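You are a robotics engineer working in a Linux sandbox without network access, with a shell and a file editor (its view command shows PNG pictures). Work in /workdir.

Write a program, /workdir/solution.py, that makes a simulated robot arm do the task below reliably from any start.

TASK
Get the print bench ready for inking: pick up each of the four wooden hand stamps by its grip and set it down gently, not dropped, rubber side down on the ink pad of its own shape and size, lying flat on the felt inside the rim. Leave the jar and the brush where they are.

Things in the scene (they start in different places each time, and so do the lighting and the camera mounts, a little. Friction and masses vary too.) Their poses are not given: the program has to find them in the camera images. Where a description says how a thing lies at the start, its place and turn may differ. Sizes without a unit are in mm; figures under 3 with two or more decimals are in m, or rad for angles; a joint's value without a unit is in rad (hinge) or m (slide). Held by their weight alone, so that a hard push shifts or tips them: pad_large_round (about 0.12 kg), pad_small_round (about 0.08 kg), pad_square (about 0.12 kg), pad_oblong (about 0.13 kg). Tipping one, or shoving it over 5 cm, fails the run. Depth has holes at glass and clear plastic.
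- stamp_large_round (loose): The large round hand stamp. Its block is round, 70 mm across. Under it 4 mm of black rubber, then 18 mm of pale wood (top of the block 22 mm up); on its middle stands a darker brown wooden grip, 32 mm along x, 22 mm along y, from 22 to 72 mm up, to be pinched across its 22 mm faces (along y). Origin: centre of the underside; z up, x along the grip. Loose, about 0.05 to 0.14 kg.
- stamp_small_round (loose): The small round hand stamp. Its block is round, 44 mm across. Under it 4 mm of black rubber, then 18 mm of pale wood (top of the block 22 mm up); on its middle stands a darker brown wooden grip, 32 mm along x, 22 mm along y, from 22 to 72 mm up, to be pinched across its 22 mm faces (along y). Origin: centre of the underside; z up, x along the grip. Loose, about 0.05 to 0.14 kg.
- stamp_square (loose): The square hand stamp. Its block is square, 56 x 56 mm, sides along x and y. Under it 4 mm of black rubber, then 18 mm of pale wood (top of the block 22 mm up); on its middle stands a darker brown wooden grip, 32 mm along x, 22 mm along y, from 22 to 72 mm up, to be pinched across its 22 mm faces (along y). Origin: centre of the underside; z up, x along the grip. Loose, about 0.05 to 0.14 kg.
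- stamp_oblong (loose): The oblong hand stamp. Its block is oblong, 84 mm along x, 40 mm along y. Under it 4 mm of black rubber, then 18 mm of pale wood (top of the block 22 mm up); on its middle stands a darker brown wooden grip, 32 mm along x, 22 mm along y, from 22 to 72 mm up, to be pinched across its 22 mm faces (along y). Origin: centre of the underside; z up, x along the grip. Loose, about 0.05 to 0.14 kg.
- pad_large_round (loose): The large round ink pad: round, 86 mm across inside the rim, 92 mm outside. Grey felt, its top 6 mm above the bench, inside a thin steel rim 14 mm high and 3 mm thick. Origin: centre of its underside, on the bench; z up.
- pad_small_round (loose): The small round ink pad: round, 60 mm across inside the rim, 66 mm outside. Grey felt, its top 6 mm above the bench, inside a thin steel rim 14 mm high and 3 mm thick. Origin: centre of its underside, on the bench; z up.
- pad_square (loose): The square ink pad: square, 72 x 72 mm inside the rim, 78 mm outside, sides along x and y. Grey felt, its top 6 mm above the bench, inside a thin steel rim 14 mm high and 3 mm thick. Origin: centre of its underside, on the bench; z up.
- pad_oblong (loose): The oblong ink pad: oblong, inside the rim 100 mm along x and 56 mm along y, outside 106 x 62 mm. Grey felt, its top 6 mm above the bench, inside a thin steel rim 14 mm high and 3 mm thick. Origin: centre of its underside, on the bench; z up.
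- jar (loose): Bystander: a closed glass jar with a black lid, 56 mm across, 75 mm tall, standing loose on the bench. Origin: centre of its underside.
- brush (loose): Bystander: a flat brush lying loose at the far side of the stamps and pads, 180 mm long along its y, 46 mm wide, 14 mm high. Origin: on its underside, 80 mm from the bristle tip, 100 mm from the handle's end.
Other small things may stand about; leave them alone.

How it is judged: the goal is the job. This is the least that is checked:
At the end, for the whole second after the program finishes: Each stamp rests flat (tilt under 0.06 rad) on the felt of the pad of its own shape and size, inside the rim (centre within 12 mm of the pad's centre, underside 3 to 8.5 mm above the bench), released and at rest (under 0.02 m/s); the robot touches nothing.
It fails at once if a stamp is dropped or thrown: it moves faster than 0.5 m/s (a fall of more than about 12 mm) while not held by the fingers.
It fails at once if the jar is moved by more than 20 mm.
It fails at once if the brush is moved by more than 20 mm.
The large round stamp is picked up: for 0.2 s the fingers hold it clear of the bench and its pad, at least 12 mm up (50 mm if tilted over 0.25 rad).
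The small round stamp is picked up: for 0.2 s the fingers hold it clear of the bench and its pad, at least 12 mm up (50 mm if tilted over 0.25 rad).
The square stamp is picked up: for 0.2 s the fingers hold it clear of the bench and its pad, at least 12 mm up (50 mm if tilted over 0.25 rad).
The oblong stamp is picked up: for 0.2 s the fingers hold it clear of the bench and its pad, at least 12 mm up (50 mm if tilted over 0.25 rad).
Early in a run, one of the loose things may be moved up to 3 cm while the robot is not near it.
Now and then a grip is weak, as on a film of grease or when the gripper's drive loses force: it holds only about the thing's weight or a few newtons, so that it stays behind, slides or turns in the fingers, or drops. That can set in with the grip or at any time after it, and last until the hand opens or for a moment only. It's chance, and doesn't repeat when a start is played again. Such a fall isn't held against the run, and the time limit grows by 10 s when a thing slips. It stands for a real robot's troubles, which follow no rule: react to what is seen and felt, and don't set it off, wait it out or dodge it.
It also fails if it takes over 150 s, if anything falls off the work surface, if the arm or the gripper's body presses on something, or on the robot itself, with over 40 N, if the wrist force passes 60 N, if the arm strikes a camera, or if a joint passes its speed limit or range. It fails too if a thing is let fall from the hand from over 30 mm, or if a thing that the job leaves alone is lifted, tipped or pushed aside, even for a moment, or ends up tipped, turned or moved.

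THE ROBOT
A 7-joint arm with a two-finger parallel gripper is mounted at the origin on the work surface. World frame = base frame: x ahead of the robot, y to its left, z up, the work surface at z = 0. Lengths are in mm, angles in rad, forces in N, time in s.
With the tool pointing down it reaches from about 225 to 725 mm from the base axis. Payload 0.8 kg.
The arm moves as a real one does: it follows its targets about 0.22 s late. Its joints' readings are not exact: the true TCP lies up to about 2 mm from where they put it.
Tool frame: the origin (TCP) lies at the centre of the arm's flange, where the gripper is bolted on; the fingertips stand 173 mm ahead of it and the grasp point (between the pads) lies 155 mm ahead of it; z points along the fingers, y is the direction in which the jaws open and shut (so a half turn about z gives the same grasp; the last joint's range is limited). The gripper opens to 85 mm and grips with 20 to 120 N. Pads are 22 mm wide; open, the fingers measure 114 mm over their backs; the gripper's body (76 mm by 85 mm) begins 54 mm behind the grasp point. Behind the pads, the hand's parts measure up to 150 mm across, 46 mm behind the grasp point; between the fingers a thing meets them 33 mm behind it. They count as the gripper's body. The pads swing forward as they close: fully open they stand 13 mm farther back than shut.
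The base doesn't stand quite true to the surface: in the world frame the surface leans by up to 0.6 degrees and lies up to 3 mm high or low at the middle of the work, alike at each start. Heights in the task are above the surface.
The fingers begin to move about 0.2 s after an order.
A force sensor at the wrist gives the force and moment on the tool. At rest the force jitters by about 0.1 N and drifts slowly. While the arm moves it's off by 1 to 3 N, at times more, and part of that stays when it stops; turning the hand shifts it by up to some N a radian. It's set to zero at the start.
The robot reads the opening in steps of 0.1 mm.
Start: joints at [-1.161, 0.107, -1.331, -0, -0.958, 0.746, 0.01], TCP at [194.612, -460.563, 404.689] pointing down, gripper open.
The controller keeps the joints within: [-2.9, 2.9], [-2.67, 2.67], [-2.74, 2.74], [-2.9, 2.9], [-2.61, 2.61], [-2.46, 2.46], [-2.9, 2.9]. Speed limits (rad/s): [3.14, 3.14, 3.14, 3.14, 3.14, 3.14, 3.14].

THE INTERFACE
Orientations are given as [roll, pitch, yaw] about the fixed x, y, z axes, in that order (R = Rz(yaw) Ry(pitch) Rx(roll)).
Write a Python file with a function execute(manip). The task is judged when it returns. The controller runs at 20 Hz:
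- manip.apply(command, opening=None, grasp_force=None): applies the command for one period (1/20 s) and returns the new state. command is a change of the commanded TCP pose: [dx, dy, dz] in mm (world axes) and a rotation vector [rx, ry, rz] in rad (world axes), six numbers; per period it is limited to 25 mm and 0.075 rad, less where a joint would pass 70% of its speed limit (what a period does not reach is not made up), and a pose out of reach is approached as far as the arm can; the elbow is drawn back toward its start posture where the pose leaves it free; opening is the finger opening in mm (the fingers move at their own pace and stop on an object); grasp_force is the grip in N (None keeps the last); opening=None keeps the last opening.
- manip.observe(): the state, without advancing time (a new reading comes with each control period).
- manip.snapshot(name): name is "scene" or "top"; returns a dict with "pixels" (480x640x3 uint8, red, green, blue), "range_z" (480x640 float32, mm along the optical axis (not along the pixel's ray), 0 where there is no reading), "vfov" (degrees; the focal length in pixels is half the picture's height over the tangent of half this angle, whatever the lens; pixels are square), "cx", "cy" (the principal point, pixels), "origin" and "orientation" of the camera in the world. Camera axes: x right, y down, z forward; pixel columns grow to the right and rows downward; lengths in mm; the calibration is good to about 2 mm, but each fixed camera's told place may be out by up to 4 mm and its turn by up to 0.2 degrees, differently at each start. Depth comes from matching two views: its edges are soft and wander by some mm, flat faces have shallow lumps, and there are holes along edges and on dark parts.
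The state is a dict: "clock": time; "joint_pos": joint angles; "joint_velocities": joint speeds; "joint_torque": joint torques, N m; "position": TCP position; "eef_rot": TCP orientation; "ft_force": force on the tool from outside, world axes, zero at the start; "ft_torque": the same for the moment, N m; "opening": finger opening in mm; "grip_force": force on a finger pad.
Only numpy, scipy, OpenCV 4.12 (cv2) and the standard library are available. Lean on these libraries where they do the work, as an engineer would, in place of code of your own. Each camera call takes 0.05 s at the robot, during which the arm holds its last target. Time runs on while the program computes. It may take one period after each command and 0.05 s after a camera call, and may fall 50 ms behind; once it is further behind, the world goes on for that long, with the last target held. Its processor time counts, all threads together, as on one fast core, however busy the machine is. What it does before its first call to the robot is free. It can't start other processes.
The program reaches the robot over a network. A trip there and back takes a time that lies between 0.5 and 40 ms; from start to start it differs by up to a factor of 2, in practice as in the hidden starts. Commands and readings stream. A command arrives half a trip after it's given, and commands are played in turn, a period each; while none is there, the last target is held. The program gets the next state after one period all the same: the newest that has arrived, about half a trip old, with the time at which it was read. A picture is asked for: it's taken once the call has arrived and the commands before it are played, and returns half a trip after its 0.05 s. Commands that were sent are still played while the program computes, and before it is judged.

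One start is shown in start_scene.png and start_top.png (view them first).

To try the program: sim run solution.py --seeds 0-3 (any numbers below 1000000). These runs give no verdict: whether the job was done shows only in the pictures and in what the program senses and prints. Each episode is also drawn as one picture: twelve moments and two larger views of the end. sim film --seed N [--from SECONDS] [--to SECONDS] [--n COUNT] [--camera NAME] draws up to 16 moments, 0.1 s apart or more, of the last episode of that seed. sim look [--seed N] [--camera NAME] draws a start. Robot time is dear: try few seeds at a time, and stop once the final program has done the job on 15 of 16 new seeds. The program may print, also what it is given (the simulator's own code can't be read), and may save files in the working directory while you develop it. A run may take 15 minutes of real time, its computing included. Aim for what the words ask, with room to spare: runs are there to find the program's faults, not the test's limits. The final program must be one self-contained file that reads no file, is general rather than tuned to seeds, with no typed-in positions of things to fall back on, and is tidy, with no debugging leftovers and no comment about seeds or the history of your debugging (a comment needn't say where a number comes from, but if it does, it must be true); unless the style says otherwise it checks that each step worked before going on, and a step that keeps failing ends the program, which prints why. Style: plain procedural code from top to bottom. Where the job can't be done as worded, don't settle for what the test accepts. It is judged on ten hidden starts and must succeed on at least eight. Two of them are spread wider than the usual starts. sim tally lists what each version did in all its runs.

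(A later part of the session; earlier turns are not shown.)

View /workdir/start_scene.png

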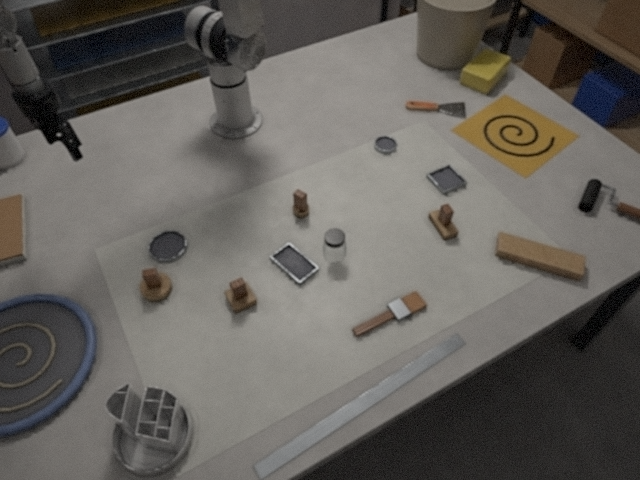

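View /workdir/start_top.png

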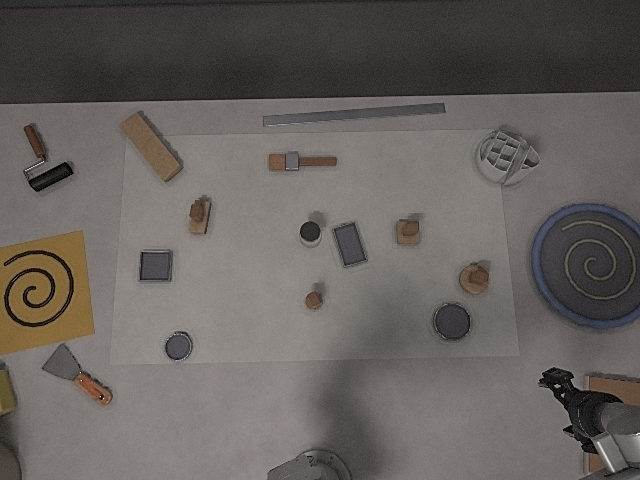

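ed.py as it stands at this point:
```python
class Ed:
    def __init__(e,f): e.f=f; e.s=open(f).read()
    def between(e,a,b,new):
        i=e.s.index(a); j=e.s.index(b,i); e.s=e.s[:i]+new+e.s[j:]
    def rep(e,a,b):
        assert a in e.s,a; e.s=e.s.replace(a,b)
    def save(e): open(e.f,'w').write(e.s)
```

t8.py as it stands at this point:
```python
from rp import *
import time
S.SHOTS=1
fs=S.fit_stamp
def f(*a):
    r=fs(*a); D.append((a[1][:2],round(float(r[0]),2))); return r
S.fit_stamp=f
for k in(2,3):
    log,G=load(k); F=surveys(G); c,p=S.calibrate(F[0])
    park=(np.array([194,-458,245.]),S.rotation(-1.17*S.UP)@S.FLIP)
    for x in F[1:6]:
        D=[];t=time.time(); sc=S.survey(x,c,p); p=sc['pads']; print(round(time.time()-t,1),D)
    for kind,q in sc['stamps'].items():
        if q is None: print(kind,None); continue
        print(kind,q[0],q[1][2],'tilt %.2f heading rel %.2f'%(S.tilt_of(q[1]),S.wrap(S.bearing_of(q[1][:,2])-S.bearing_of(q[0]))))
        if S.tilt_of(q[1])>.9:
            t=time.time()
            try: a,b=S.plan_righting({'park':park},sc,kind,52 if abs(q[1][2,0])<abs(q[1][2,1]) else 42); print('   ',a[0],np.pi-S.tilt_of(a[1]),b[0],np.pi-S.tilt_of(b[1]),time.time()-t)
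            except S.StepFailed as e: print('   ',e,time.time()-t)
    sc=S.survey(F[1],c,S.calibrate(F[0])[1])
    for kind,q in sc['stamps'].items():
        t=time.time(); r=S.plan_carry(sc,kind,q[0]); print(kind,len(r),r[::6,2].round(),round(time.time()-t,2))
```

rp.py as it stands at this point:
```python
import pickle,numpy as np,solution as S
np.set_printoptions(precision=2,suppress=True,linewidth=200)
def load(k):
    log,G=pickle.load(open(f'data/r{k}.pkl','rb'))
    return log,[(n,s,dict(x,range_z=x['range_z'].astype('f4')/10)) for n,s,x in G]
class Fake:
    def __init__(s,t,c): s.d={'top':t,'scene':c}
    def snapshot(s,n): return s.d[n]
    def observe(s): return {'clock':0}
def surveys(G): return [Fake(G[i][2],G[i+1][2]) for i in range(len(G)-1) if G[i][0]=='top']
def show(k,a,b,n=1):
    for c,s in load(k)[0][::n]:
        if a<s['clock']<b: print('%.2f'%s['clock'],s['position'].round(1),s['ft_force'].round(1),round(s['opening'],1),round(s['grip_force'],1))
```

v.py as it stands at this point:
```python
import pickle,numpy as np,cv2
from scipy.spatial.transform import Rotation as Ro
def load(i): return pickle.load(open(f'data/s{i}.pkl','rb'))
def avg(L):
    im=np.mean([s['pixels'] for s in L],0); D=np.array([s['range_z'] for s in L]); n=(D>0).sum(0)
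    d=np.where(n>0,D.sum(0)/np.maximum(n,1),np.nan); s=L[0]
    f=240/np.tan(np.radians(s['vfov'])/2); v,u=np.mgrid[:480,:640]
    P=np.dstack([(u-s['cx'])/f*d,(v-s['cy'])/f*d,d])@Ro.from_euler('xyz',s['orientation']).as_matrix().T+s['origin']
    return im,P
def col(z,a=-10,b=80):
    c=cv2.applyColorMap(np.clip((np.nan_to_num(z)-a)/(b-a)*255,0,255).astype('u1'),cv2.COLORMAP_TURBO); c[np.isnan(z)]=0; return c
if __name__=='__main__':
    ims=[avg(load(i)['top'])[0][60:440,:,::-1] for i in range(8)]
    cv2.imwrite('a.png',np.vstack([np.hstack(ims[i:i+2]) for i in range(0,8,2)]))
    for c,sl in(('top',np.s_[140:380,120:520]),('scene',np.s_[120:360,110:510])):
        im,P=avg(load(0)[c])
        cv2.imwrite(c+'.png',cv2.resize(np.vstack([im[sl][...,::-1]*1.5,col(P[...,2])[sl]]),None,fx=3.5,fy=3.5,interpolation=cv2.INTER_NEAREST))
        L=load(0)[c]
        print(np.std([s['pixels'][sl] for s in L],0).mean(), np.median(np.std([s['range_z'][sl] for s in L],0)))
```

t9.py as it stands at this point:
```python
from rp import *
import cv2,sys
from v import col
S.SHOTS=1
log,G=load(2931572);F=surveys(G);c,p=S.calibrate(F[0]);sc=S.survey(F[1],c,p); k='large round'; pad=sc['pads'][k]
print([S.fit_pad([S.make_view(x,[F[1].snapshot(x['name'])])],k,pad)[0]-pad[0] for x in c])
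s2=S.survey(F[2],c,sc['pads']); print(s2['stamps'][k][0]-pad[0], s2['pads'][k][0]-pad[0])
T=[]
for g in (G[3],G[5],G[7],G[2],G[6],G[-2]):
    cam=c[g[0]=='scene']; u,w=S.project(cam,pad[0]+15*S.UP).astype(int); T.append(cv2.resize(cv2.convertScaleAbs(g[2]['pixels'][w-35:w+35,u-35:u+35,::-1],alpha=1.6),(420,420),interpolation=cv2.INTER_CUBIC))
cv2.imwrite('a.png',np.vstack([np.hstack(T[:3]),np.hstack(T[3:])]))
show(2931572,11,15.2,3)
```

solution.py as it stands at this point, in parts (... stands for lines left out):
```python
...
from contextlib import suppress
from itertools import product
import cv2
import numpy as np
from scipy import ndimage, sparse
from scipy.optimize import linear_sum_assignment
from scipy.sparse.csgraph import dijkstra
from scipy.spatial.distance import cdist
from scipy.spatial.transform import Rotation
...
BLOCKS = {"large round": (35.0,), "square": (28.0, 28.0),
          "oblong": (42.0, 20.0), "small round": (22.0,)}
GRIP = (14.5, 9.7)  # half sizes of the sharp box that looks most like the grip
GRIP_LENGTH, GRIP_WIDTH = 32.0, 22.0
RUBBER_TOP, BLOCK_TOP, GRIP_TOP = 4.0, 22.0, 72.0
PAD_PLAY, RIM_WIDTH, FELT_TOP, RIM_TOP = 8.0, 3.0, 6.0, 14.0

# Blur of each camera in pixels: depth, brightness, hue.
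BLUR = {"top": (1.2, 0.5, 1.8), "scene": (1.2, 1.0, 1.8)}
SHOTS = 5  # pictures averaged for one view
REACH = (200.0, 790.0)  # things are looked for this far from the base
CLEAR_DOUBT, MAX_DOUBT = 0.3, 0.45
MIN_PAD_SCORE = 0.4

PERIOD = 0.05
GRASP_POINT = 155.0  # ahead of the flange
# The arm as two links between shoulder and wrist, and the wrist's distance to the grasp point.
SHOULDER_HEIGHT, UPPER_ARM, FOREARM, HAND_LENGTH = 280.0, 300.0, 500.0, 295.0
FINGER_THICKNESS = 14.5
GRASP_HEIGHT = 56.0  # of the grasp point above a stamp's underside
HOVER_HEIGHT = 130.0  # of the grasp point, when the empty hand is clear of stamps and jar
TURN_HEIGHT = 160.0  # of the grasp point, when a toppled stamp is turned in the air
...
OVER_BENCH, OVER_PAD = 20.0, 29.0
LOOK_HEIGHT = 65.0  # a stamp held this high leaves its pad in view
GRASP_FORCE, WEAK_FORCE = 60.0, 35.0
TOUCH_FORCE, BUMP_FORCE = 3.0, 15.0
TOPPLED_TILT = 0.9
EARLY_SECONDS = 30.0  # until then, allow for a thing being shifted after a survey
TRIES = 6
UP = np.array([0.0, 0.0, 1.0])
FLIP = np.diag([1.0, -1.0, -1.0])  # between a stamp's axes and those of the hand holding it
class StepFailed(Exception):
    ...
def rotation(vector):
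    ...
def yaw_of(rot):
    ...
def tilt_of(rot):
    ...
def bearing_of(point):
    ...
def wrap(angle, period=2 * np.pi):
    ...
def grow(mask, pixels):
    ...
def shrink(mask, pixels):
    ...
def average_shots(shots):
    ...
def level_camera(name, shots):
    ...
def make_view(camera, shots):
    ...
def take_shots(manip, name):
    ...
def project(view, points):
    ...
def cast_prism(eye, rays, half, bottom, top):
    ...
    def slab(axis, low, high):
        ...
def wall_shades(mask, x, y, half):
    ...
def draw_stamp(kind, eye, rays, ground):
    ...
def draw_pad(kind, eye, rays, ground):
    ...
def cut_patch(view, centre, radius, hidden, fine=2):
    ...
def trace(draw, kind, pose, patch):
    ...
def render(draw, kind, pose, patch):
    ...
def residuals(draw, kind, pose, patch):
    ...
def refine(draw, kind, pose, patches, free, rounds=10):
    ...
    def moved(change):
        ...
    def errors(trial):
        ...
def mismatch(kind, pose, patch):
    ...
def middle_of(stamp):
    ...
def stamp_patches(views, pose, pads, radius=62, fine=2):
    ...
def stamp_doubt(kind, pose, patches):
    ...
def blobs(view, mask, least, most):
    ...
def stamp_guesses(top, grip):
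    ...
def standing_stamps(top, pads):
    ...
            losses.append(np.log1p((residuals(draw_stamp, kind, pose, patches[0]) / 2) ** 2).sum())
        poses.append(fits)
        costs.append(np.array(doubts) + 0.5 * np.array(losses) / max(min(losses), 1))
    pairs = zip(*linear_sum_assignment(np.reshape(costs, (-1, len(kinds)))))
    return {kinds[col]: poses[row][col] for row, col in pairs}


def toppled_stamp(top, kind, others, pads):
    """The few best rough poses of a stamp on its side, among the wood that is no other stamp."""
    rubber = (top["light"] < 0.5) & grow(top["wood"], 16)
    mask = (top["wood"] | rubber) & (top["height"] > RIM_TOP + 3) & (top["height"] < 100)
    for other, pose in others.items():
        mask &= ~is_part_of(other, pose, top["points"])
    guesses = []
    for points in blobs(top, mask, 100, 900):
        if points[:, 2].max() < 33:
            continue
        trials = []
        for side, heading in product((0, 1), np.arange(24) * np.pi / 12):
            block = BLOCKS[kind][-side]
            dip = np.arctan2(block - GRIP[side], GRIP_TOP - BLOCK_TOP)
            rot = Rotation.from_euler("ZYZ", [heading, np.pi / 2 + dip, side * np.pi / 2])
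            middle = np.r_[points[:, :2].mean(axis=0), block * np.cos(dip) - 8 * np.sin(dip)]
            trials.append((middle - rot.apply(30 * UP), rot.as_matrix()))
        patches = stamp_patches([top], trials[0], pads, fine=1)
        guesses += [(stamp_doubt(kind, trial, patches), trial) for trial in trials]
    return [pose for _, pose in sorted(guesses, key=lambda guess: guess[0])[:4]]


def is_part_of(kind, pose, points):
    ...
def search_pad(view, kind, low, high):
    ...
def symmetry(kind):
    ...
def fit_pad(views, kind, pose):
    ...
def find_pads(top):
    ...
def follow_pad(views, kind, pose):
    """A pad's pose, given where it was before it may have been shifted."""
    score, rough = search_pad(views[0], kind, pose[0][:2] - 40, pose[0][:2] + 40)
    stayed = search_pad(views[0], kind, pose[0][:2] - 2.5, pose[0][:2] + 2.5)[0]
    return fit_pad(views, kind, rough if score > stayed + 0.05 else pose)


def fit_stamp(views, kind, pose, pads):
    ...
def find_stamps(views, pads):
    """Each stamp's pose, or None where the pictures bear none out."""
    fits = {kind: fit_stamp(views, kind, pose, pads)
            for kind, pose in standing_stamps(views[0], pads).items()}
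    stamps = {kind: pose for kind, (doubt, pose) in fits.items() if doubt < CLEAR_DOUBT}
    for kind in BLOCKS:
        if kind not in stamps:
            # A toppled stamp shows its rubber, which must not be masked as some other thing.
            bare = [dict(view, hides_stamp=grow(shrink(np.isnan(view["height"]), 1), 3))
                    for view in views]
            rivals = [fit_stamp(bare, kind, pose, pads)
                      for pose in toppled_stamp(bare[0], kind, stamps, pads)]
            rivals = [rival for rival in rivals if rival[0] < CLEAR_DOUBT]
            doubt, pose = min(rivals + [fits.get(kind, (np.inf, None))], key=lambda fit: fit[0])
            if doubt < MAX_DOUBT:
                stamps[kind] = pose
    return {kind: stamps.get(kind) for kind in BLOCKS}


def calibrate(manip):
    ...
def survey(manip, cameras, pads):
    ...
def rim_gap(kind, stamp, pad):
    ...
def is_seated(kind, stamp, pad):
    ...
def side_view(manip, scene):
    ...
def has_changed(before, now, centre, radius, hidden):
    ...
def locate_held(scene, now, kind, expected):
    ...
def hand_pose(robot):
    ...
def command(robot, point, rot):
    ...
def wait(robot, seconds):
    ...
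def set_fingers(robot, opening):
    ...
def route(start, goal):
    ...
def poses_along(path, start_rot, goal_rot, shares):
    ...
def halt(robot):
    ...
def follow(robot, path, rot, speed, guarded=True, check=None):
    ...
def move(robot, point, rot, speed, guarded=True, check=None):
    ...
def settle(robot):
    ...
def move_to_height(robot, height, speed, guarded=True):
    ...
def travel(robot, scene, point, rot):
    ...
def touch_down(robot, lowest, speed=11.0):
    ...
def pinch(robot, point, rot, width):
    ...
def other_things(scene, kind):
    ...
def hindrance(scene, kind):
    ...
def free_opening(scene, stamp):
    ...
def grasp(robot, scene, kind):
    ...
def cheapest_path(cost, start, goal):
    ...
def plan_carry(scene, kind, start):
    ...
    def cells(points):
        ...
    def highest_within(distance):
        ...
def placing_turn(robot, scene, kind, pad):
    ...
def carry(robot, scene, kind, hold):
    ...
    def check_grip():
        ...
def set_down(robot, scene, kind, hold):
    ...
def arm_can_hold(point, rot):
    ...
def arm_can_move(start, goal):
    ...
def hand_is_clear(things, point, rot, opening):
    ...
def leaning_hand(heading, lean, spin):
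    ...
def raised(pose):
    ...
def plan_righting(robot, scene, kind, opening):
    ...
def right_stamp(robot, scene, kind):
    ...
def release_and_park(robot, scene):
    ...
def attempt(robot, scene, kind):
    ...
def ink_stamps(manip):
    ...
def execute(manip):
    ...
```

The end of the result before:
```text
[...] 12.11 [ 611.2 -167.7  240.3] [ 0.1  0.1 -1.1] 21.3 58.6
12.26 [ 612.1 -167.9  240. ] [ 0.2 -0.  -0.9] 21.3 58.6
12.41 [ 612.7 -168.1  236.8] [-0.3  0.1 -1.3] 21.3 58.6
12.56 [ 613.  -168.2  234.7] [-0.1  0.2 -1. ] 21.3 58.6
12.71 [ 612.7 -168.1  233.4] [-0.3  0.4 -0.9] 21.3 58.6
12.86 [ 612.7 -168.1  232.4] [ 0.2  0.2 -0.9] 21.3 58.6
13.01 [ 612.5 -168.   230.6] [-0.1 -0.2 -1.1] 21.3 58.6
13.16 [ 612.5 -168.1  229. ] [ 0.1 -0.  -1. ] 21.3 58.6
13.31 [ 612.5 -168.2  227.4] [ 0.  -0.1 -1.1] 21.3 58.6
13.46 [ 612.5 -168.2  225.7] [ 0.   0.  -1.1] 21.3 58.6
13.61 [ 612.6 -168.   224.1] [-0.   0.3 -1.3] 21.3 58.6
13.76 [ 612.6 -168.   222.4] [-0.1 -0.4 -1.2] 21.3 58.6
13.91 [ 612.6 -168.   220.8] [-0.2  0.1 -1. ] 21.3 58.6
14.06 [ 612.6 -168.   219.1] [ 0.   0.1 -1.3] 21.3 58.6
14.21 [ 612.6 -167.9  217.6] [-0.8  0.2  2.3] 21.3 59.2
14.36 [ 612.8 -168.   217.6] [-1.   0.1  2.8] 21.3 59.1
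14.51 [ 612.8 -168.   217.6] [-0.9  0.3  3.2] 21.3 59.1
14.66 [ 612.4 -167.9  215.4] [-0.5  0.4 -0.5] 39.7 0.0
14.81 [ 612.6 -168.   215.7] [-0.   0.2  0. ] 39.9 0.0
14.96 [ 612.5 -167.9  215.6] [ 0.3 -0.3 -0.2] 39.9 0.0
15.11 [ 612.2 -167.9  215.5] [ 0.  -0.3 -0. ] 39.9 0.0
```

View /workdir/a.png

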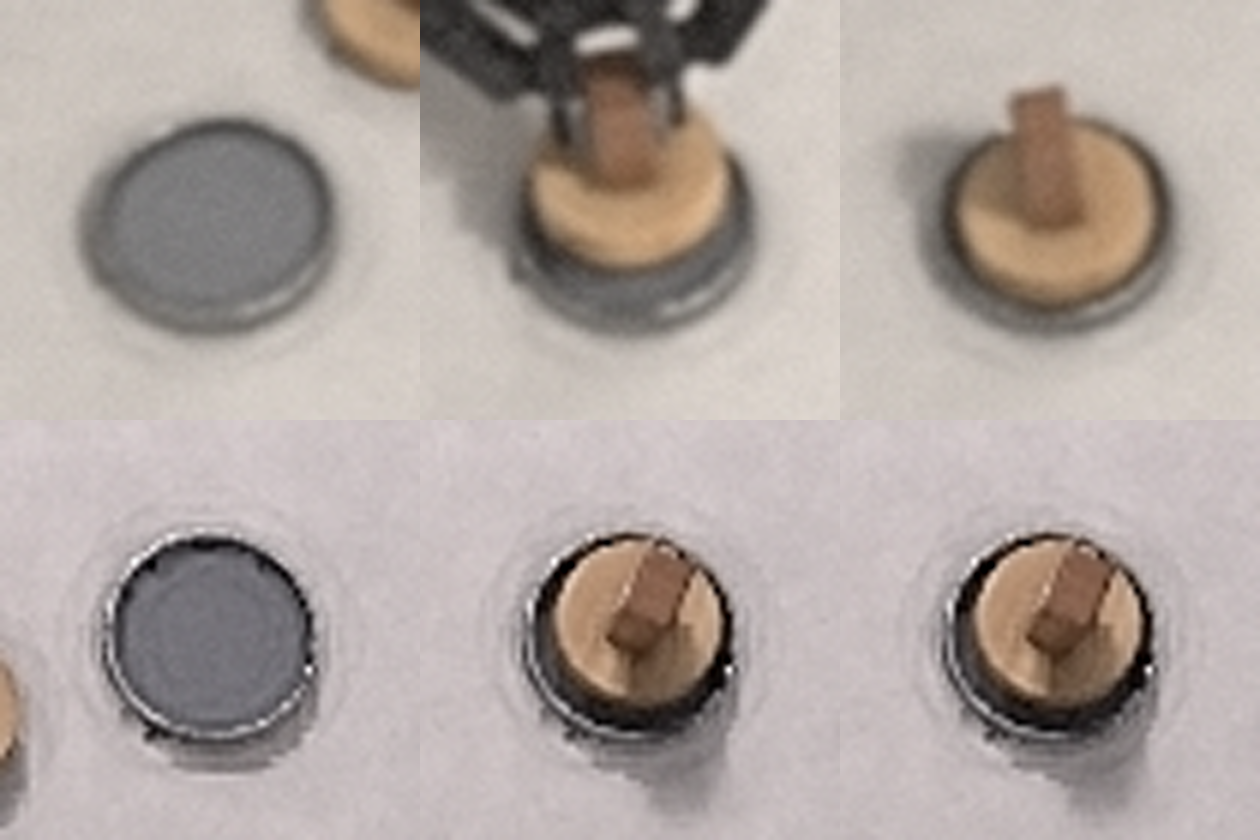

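```bash
cd /workdir; python3 - <<'E'
from ed import Ed
e=Ed('solution.py')
e.rep('''    return fit_pad(views, kind, rough if score > stayed + 0.05 else pose)
''','''    fitted = fit_pad(views, kind, rough if score > stayed + 0.05 else pose)
    covered = cut_patch(views[0], pose[0], 20, "hides_pad")["usable"].mean() < 0.5
    return pose if covered and np.linalg.norm(fitted[0] - pose[0]) < 6 else fitted
''')
e.rep('''    """A pad's pose, given where it was before it may have been shifted."""''','''    """A pad's pose, given its last. A covered pad keeps its last unless it has plainly moved."""''')
e.between('            # A toppled stamp shows','            rivals = [fit_stamp(bare','            bare = [unmask_rubber(view) for view in views]\n')
e.rep('def toppled_stamp','''def unmask_rubber(view):
    """A view in which only the jar, known by the hole of its glass, counts as hiding a stamp."""
    hole = shrink(np.isnan(view["height"]), 1)
    lid = ndimage.binary_propagation(hole, mask=~(view["height"] < 66) | grow(hole, 3))
    return dict(view, hides_stamp=grow(lid, 4))


def toppled_stamp''')
e.rep('    for other, pose in others.items():','    mask &= ~top["hides_stamp"]\n    for other, pose in others.items():')
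e.rep('REACH = (200.0,','REACH = (160.0,')
e.save()
E
OPENBLAS_NUM_THREADS=1 python3 t8.py | grep  '^[0-9]' | sed -n '5p;10p'
sed -i "s/    _J\['at'\]=.*/    _J['at']=r[int(len(r)*.5),:2] if k in HIGH else r[np.argmin(abs(np.linalg.norm(r[:,:2]-r[-1,:2],axis=1)-AT[k])),:2]/" inj.py
(cat solution.py wrap.py inj.py; echo "DROP=list(BLOCKS); HIGH=[]; AT=dict(zip(BLOCKS,(100,80,70,85)))") > devinj.py; sim run devinj.py --seeds 5-6
```

```text
2.6 [('la', 0.1), ('sq', 0.14), ('sq', 0.14), ('sq', 0.24), ('sq', 0.24), ('ob', 0.14), ('ob', 0.45), ('ob', 0.14), ('ob', 0.13), ('sm', 0.17), ('sm', 0.15), ('sm', 0.17), ('sm', 0.18)]
3.5 [('ob', 0.47), ('la', 0.17), ('la', 0.18), ('la', 0.19), ('la', 0.19), ('sq', 0.18), ('sq', 0.18), ('sq', 0.23), ('sq', 0.27), ('ob', 0.18), ('ob', 0.39), ('ob', 0.18), ('ob', 0.37), ('sm', 0.18), ('sm', 0.23), ('sm', 0.23), ('sm', 0.18)]
seed 5: ran (113.34 s, 9.03 s of it while the program computed)
  peaks (forces smoothed over 0.04 s; joint_speed as a share of its limit): {'wrist_N': 14.83, 'joint_speed': 0.3}
  printed:
    2.8 la: gap -513.0 z -0.3 t 0.02 pm 2.0 | sq: gap -119.8 z -0.7 t 0.03 pm 3.1 | ob: gap -126.5 z -0.5 t 0.05 pm 2.5 | sm: gap -698.8 z -0.7 t 0.07 pm 2.0
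    The large round stamp: the grip went weak.
          large round t 9.1 op 54>21.3 F 59, plan len 592 max 29 high 0.00, INJECT, touch 22.4 end 14.6
    19.1 la: gap -106.9 z -0.7 t 0.03 pm 0.0 | sq: gap -119.9 z -0.7 t 0.02 pm 0.0 | ob: gap -126.3 z -0.3 t 0.05 pm 0.1 | sm: gap -707.6 z -1.2 t 0.09 pm 23.3
          large round t 23.8 op 54>21.3 F 60, plan len 121 max 29 high 0.00, seen [-0.6  0.7  1.1], touch 5.8 end 29.2
    34.0 la: gap 7.3 z 6.1 t 0.02 pm 0.0 | sq: gap -119.9 z -0.6 t 0.02 pm 0.0 | ob: gap -126.3 z -0.6 t 0.05 pm 0.0 | sm: gap -707.6 z -0.8 t 0.08 pm 0.1
          square t 39.0 op 54>21.3 F 59, plan len 168 max 29 high 0.00, INJECT, CHANGED, seen [-10.2   1.5 -24.8], touch 6.9 end 47.4
    52.1 la: gap 7.4 z 6.2 t 0.01 pm 0.0 | sq: gap 6.9 z 5.6 t 0.02 pm 0.0 | ob: gap -126.3 z -0.4 t 0.05 pm 0.0 | sm: gap -708.4 z -0.9 t 0.07 pm 0.0
    The oblong stamp: it slipped out of the fingers.
          oblong t 57.8 op 54>21.3 F 59, plan len 136 max 29 high 0.00, INJECT end 59.4
    64.3 la: gap 7.3 z 6.2 t 0.01 pm 0.0 | sq: gap 7.1 z 5.4 t 0.02 pm 0.0 | ob: gap -72.7 z 7.2 t 0.20 pm 2.6 | sm: gap -708.1 z -1.0 t 0.08 pm 0.0
          oblong t 70.1 op 54>21.3 F 61, plan len 93 max 29 high 0.00, seen [-2.   1.2  0.1], touch 5.6 end 75.2
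    80.3 la: gap 7.4 z 6.2 t 0.01 pm 0.0 | sq: gap 7.0 z 5.2 t 0.02 pm 0.0 | ob: gap 4.8 z 5.7 t 0.01 pm 0.0 | sm: gap -708.5 z -1.2 t 0.07 pm 0.1
    The small round stamp: the grip went weak.
          small round t 86.8 op 54>21.3 F 59, plan len 755 max 29 high 0.00, INJECT, touch 22.9 end 93.6
    97.9 la: gap 7.4 z 5.9 t 0.00 pm 0.0 | sq: gap 7.1 z 5.3 t 0.01 pm 0.0 | ob: gap 4.6 z 5.4 t 0.02 pm 0.0 | sm: gap -83.3 z -0.3 t 0.04 pm 0.4
          small round t 102.3 op 54>21.3 F 59, plan len 96 max 29 high 0.00, seen [-1.3  0.5  0.9], touch 5.9 end 107.3
    111.7 la: gap 7.4 z 6.0 t 0.01 pm 0.0 | sq: gap 6.9 z 5.7 t 0.02 pm 0.0 | ob: gap 4.8 z 5.7 t 0.01 pm 0.0 | sm: gap 6.1 z 5.9 t 0.01 pm 0.0
    All four stamps are seen on their pads.
    log 3047769 [-1.2 -0.2 -2.  -0.  -1.   0.4 -1.1] [ 0.8  0.9 -0.6  0.  -0.6  1.   0.6]
seed 6: stopped at 160.01 s: out of time (160.01 s, 8.63 s of it while the program computed)
  peaks (forces smoothed over 0.04 s; joint_speed as a share of its limit): {'wrist_N': 18.42, 'joint_speed': 0.41}
  printed:
    2.6 la: gap -474.9 z -0.9 t 0.01 pm 1.9 | sq: gap -286.4 z -0.9 t 0.01 pm 2.1 | ob: gap -249.6 z -0.8 t 0.03 pm 1.9 | sm: gap -604.5 z 0.8 t 0.01 pm 1.1
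    The large round stamp: the grip went weak.
          large round t 10.0 op 54>22.0 F 59, plan len 850 max 29 high 0.00, INJECT, touch 1.3 end 18.2
    23.4 la: gap -114.6 z -0.9 t 0.03 pm 20.1 | sq: gap -286.3 z -1.0 t 0.01 pm 0.0 | ob: gap -249.7 z -0.4 t 0.03 pm 0.3 | sm: gap -604.1 z 0.7 t 0.01 pm 0.3
          large round t 29.3 op 54>21.3 F 59, plan len 128 max 29 high 0.00, seen [-1.1  1.8  0.3], touch 5.7 end 34.7
    39.5 la: gap 5.7 z 5.2 t 0.02 pm 0.0 | sq: gap -286.0 z -0.9 t 0.01 pm 0.0 | ob: gap -250.1 z -0.8 t 0.03 pm 0.0 | sm: gap -604.3 z 0.6 t 0.02 pm 0.3
    The square stamp: the grip went weak.
          square t 45.9 op 54>21.3 F 59, plan len 306 max 29 high 0.00, INJECT, touch 29.4 end 49.5
    54.4 la: gap 5.8 z 5.2 t 0.02 pm 0.0 | sq: gap -97.1 z 0.2 t 0.04 pm 0.0 | ob: gap -249.8 z -0.7 t 0.03 pm 0.1 | sm: gap -604.1 z 0.9 t 0.01 pm 0.2
          square t 60.3 op 54>21.3 F 60, plan len 102 max 29 high 0.00, seen [-0.8  2.3 -0.2], touch 5.7 end 65.5
    70.3 la: gap 5.7 z 5.3 t 0.02 pm 0.0 | sq: gap 6.1 z 5.9 t 0.01 pm 0.0 | ob: gap -249.7 z -0.8 t 0.03 pm 0.1 | sm: gap -604.4 z 1.0 t 0.01 pm 0.1
    The oblong stamp: it came to rest 15 mm up, above the felt.
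          oblong t 75.2 op 54>21.3 F 60, plan len 265 max 29 high 0.00, INJECT, CHANGED, seen [ -5.6  -6.  -25.8], touch 17.1, CHANGED, seen [  8.   -7.7 -27.7], touch 15.4, touch 44.2 end 89.9
    94.9 la: gap 6.6 z 5.4 t 0.00 pm 26.1 | sq: gap 6.1 z 5.5 t 0.01 pm 0.0 | ob: gap -28.7 z 13.2 t 0.02 pm 23.7 | sm: gap -604.3 z 0.7 t 0.02 pm 0.0
    The oblong stamp: the grip went weak.
          oblong t 100.9 op 54>21.3 F 59, plan len 29 max 33 high 0.14, touch 1.3 end 102.3
    107.5 la: gap 6.5 z 5.4 t 0.01 pm 0.0 | sq: gap 6.1 z 5.7 t 0.01 pm 0.0 | ob: gap -29.2 z 13.0 t 0.02 pm 1.0 | sm: gap -604.2 z 0.8 t 0.00 pm 0.1
          oblong t 113.6 op 54>21.3 F 59, plan len 29 max 33 high 0.14, seen [0.6 1.2 1.4], touch 5.4 end 119.2
    124.0 la: gap 6.7 z 5.6 t 0.00 pm 0.0 | sq: gap 5.9 z 5.5 t 0.01 pm 0.0 | ob: gap 6.7 z 6.1 t 0.00 pm 0.0 | sm: gap -604.5 z 0.7 t 0.01 pm 0.0
    The small round stamp: the grip went weak.
          small round t 129.0 op 54>21.4 F 58, plan len 742 max 29 high 0.00, INJECT, touch 17.4 end 136.0
    141.9 la: gap 6.7 z 5.4 t 0.01 pm 0.0 | sq: gap 6.0 z 5.9 t 0.02 pm 0.0 | ob: gap 6.9 z 6.5 t 0.01 pm 0.0 | sm: gap -84.4 z 0.6 t 0.04 pm 0.2
          small round t 147.9 op 54>21.3 F 59, plan len 97 max 29 high 0.00, seen [-0.5 -0.7  3.1], touch 5.9 end 153.1
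    158.6 la: gap 6.7 z 5.7 t 0.01 pm 0.0 | sq: gap 5.9 z 5.9 t 0.01 pm 0.0 | ob: gap -38.5 z 5.8 t 0.05 pm 24.9 | sm: gap 5.3 z 7.5 t 0.02 pm 0.0
    log 3328284 [-1.2 -0.1 -1.9 -0.  -1.   0.4 -1.7] [ 0.9  0.9 -0.7  0.  -0.6  1.   1.5]
seed 5 drawn, picture: /workdir/pics/film_23_5.png
seed 6 drawn, picture: /workdir/pics/film_23_6.png
2 run
```

```bash
cd /workdir; cp data/r3328284.pkl data/r6.pkl; cat > t9.py <<'E'
from rp import *
import cv2,sys
from v import col
S.SHOTS=1
log,G=load(6);F=surveys(G);c,p=S.calibrate(F[0]);T=[]
for f in F[1:]:
    v=S.make_view(c[0],[f.d['top']])
    print([ (k[:2],round(S.search_pad(v,k,q[0][:2]-40,q[0][:2]+40)[0],2),round(S.search_pad(v,k,q[0][:2]-2.5,q[0][:2]+2.5)[0],2)) for k,q in p.items()])
    sc=S.survey(f,c,p);p=sc['pads']; im=cv2.resize(cv2.convertScaleAbs(f.d['top']['pixels'][...,::-1],alpha=1.6),None,fx=3,fy=3,interpolation=cv2.INTER_CUBIC)
    for k,q in p.items(): cv2.circle(im,(S.project(v,q[0]+6*S.UP)*3+1).astype(int),3,(0,0,255),-1)
    T.append(im[500:860,780:1180])
T+=[T[0]*0]*12
cv2.imwrite('a.png',np.vstack([np.hstack(T[i:i+4]) for i in(0,4,8)]))
show(6,76.5,80,2)
E
python3 t9.py
```

View /workdir/a.png

```text
[('la', 0.62, 0.62), ('sq', 0.69, 0.69), ('ob', 0.59, 0.59), ('sm', 0.72, 0.72)]
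[('la', 0.6, 0.3), ('sq', 0.67, 0.67), ('ob', 0.58, 0.58), ('sm', 0.7, 0.7)]
[('la', 0.25, 0.25), ('sq', 0.67, 0.67), ('ob', 0.58, 0.58), ('sm', 0.7, 0.7)]
[('la', 0.26, 0.26), ('sq', 0.67, 0.67), ('ob', 0.56, 0.56), ('sm', 0.72, 0.72)]
[('la', 0.26, 0.26), ('sq', 0.31, 0.31), ('ob', 0.57, 0.57), ('sm', 0.72, 0.72)]
[('la', 0.26, 0.02), ('sq', 0.31, 0.31), ('ob', 0.38, 0.03), ('sm', 0.7, 0.7)]
[('la', 0.26, 0.26), ('sq', 0.3, 0.3), ('ob', 0.39, 0.38), ('sm', 0.69, 0.69)]
[('la', 0.22, 0.22), ('sq', 0.32, 0.32), ('ob', 0.19, 0.19), ('sm', 0.67, 0.67)]
[('la', 0.22, 0.22), ('sq', 0.3, 0.3), ('ob', 0.2, 0.19), ('sm', 0.69, 0.69)]
76.59 [ 451.5 -249.9  233.6] [-0.6  0.1 -0.6] 21.3 59.9
76.69 [ 459.8 -240.3  233.6] [-1.2  0.5 -0.7] 21.3 59.9
76.79 [ 468.5 -230.9  233.6] [-0.5  0.4 -1. ] 21.3 59.9
76.89 [ 477.4 -221.6  233.4] [-0.7 -0.2 -1.3] 21.3 59.9
76.99 [ 486.4 -212.4  233.3] [-0.2 -0.  -1.2] 21.3 59.9
77.09 [ 495.3 -203.1  233.1] [-0.   0.6 -0.7] 21.3 59.9
77.19 [ 504.2 -193.8  233. ] [-0.4 -0.5 -1.7] 21.3 59.9
77.29 [ 512.9 -184.3  232.8] [-0.3  0.  -1.3] 21.3 59.9
77.39 [ 520.6 -174.5  233.3] [ 0.7  0.9 -1. ] 21.3 59.9
77.49 [ 527.3 -165.5  236.7] [-0.3  0.6 -1.3] 21.3 59.9
77.59 [ 533.7 -155.5  239.9] [-0.  -0.8 -0.6] 22.9 0.0
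77.69 [ 538.7 -144.5  241.3] [ 0.1  0.1 -0.6] 23.0 0.2
77.79 [ 541.7 -132.9  242. ] [-1.5 -1.2  4. ] 23.0 3.5
77.89 [ 544.8 -121.1  242.3] [ 0.1 -3.2  1.6] 20.0 58.2
77.99 [ 547.2 -108.5  242.2] [-0.5  0.1  1.7] 20.0 58.6
78.09 [548.8 -97.9 242.2] [-1.4 -3.7  1.2] 20.0 58.5
78.19 [549.6 -89.5 242.2] [-0.6 -1.9 -0.2] 20.0 58.5
78.29 [549.9 -84.7 242.1] [-0.7 -0.8  2.2] 20.0 58.9
78.39 [549.9 -82.8 242.1] [-0.6 -2.7  1.7] 20.0 59.0
78.49 [549.9 -82.  242.1] [-0.7 -3.1  2.7] 20.0 59.3
78.59 [549.9 -81.5 242.1] [-0.7 -3.3  3.7] 20.0 59.5
78.69 [549.9 -81.2 242.1] [-0.7 -4.2  4.2] 20.0 59.8
78.79 [549.9 -81.1 242.1] [-0.7 -5.   4.7] 20.0 60.1
78.89 [549.9 -81.  242.1] [-0.8 -5.6  5.1] 20.0 60.3
78.99 [549.9 -80.6 242.1] [-0.8 -4.7  5. ] 20.0 60.1
79.09 [549.9 -80.5 242.1] [-0.8 -5.   5. ] 20.0 60.1
79.19 [549.9 -80.2 242.1] [-0.9 -4.7  5.5] 20.0 60.2
79.29 [550.  -79.7 242.1] [-0.5 -4.6  5.4] 20.0 60.2
79.39 [550.  -79.6 242.1] [-0.7 -5.   5.3] 20.0 60.2
79.49 [549.9 -79.6 242.1] [-0.5 -5.1  5.4] 20.0 60.2
79.85 [549.9 -79.6 242.1] [-0.6 -5.   5.2] 20.0 60.2
79.95 [549.9 -79.6 242.1] [-0.  -5.   3.9] 20.0 59.8
```

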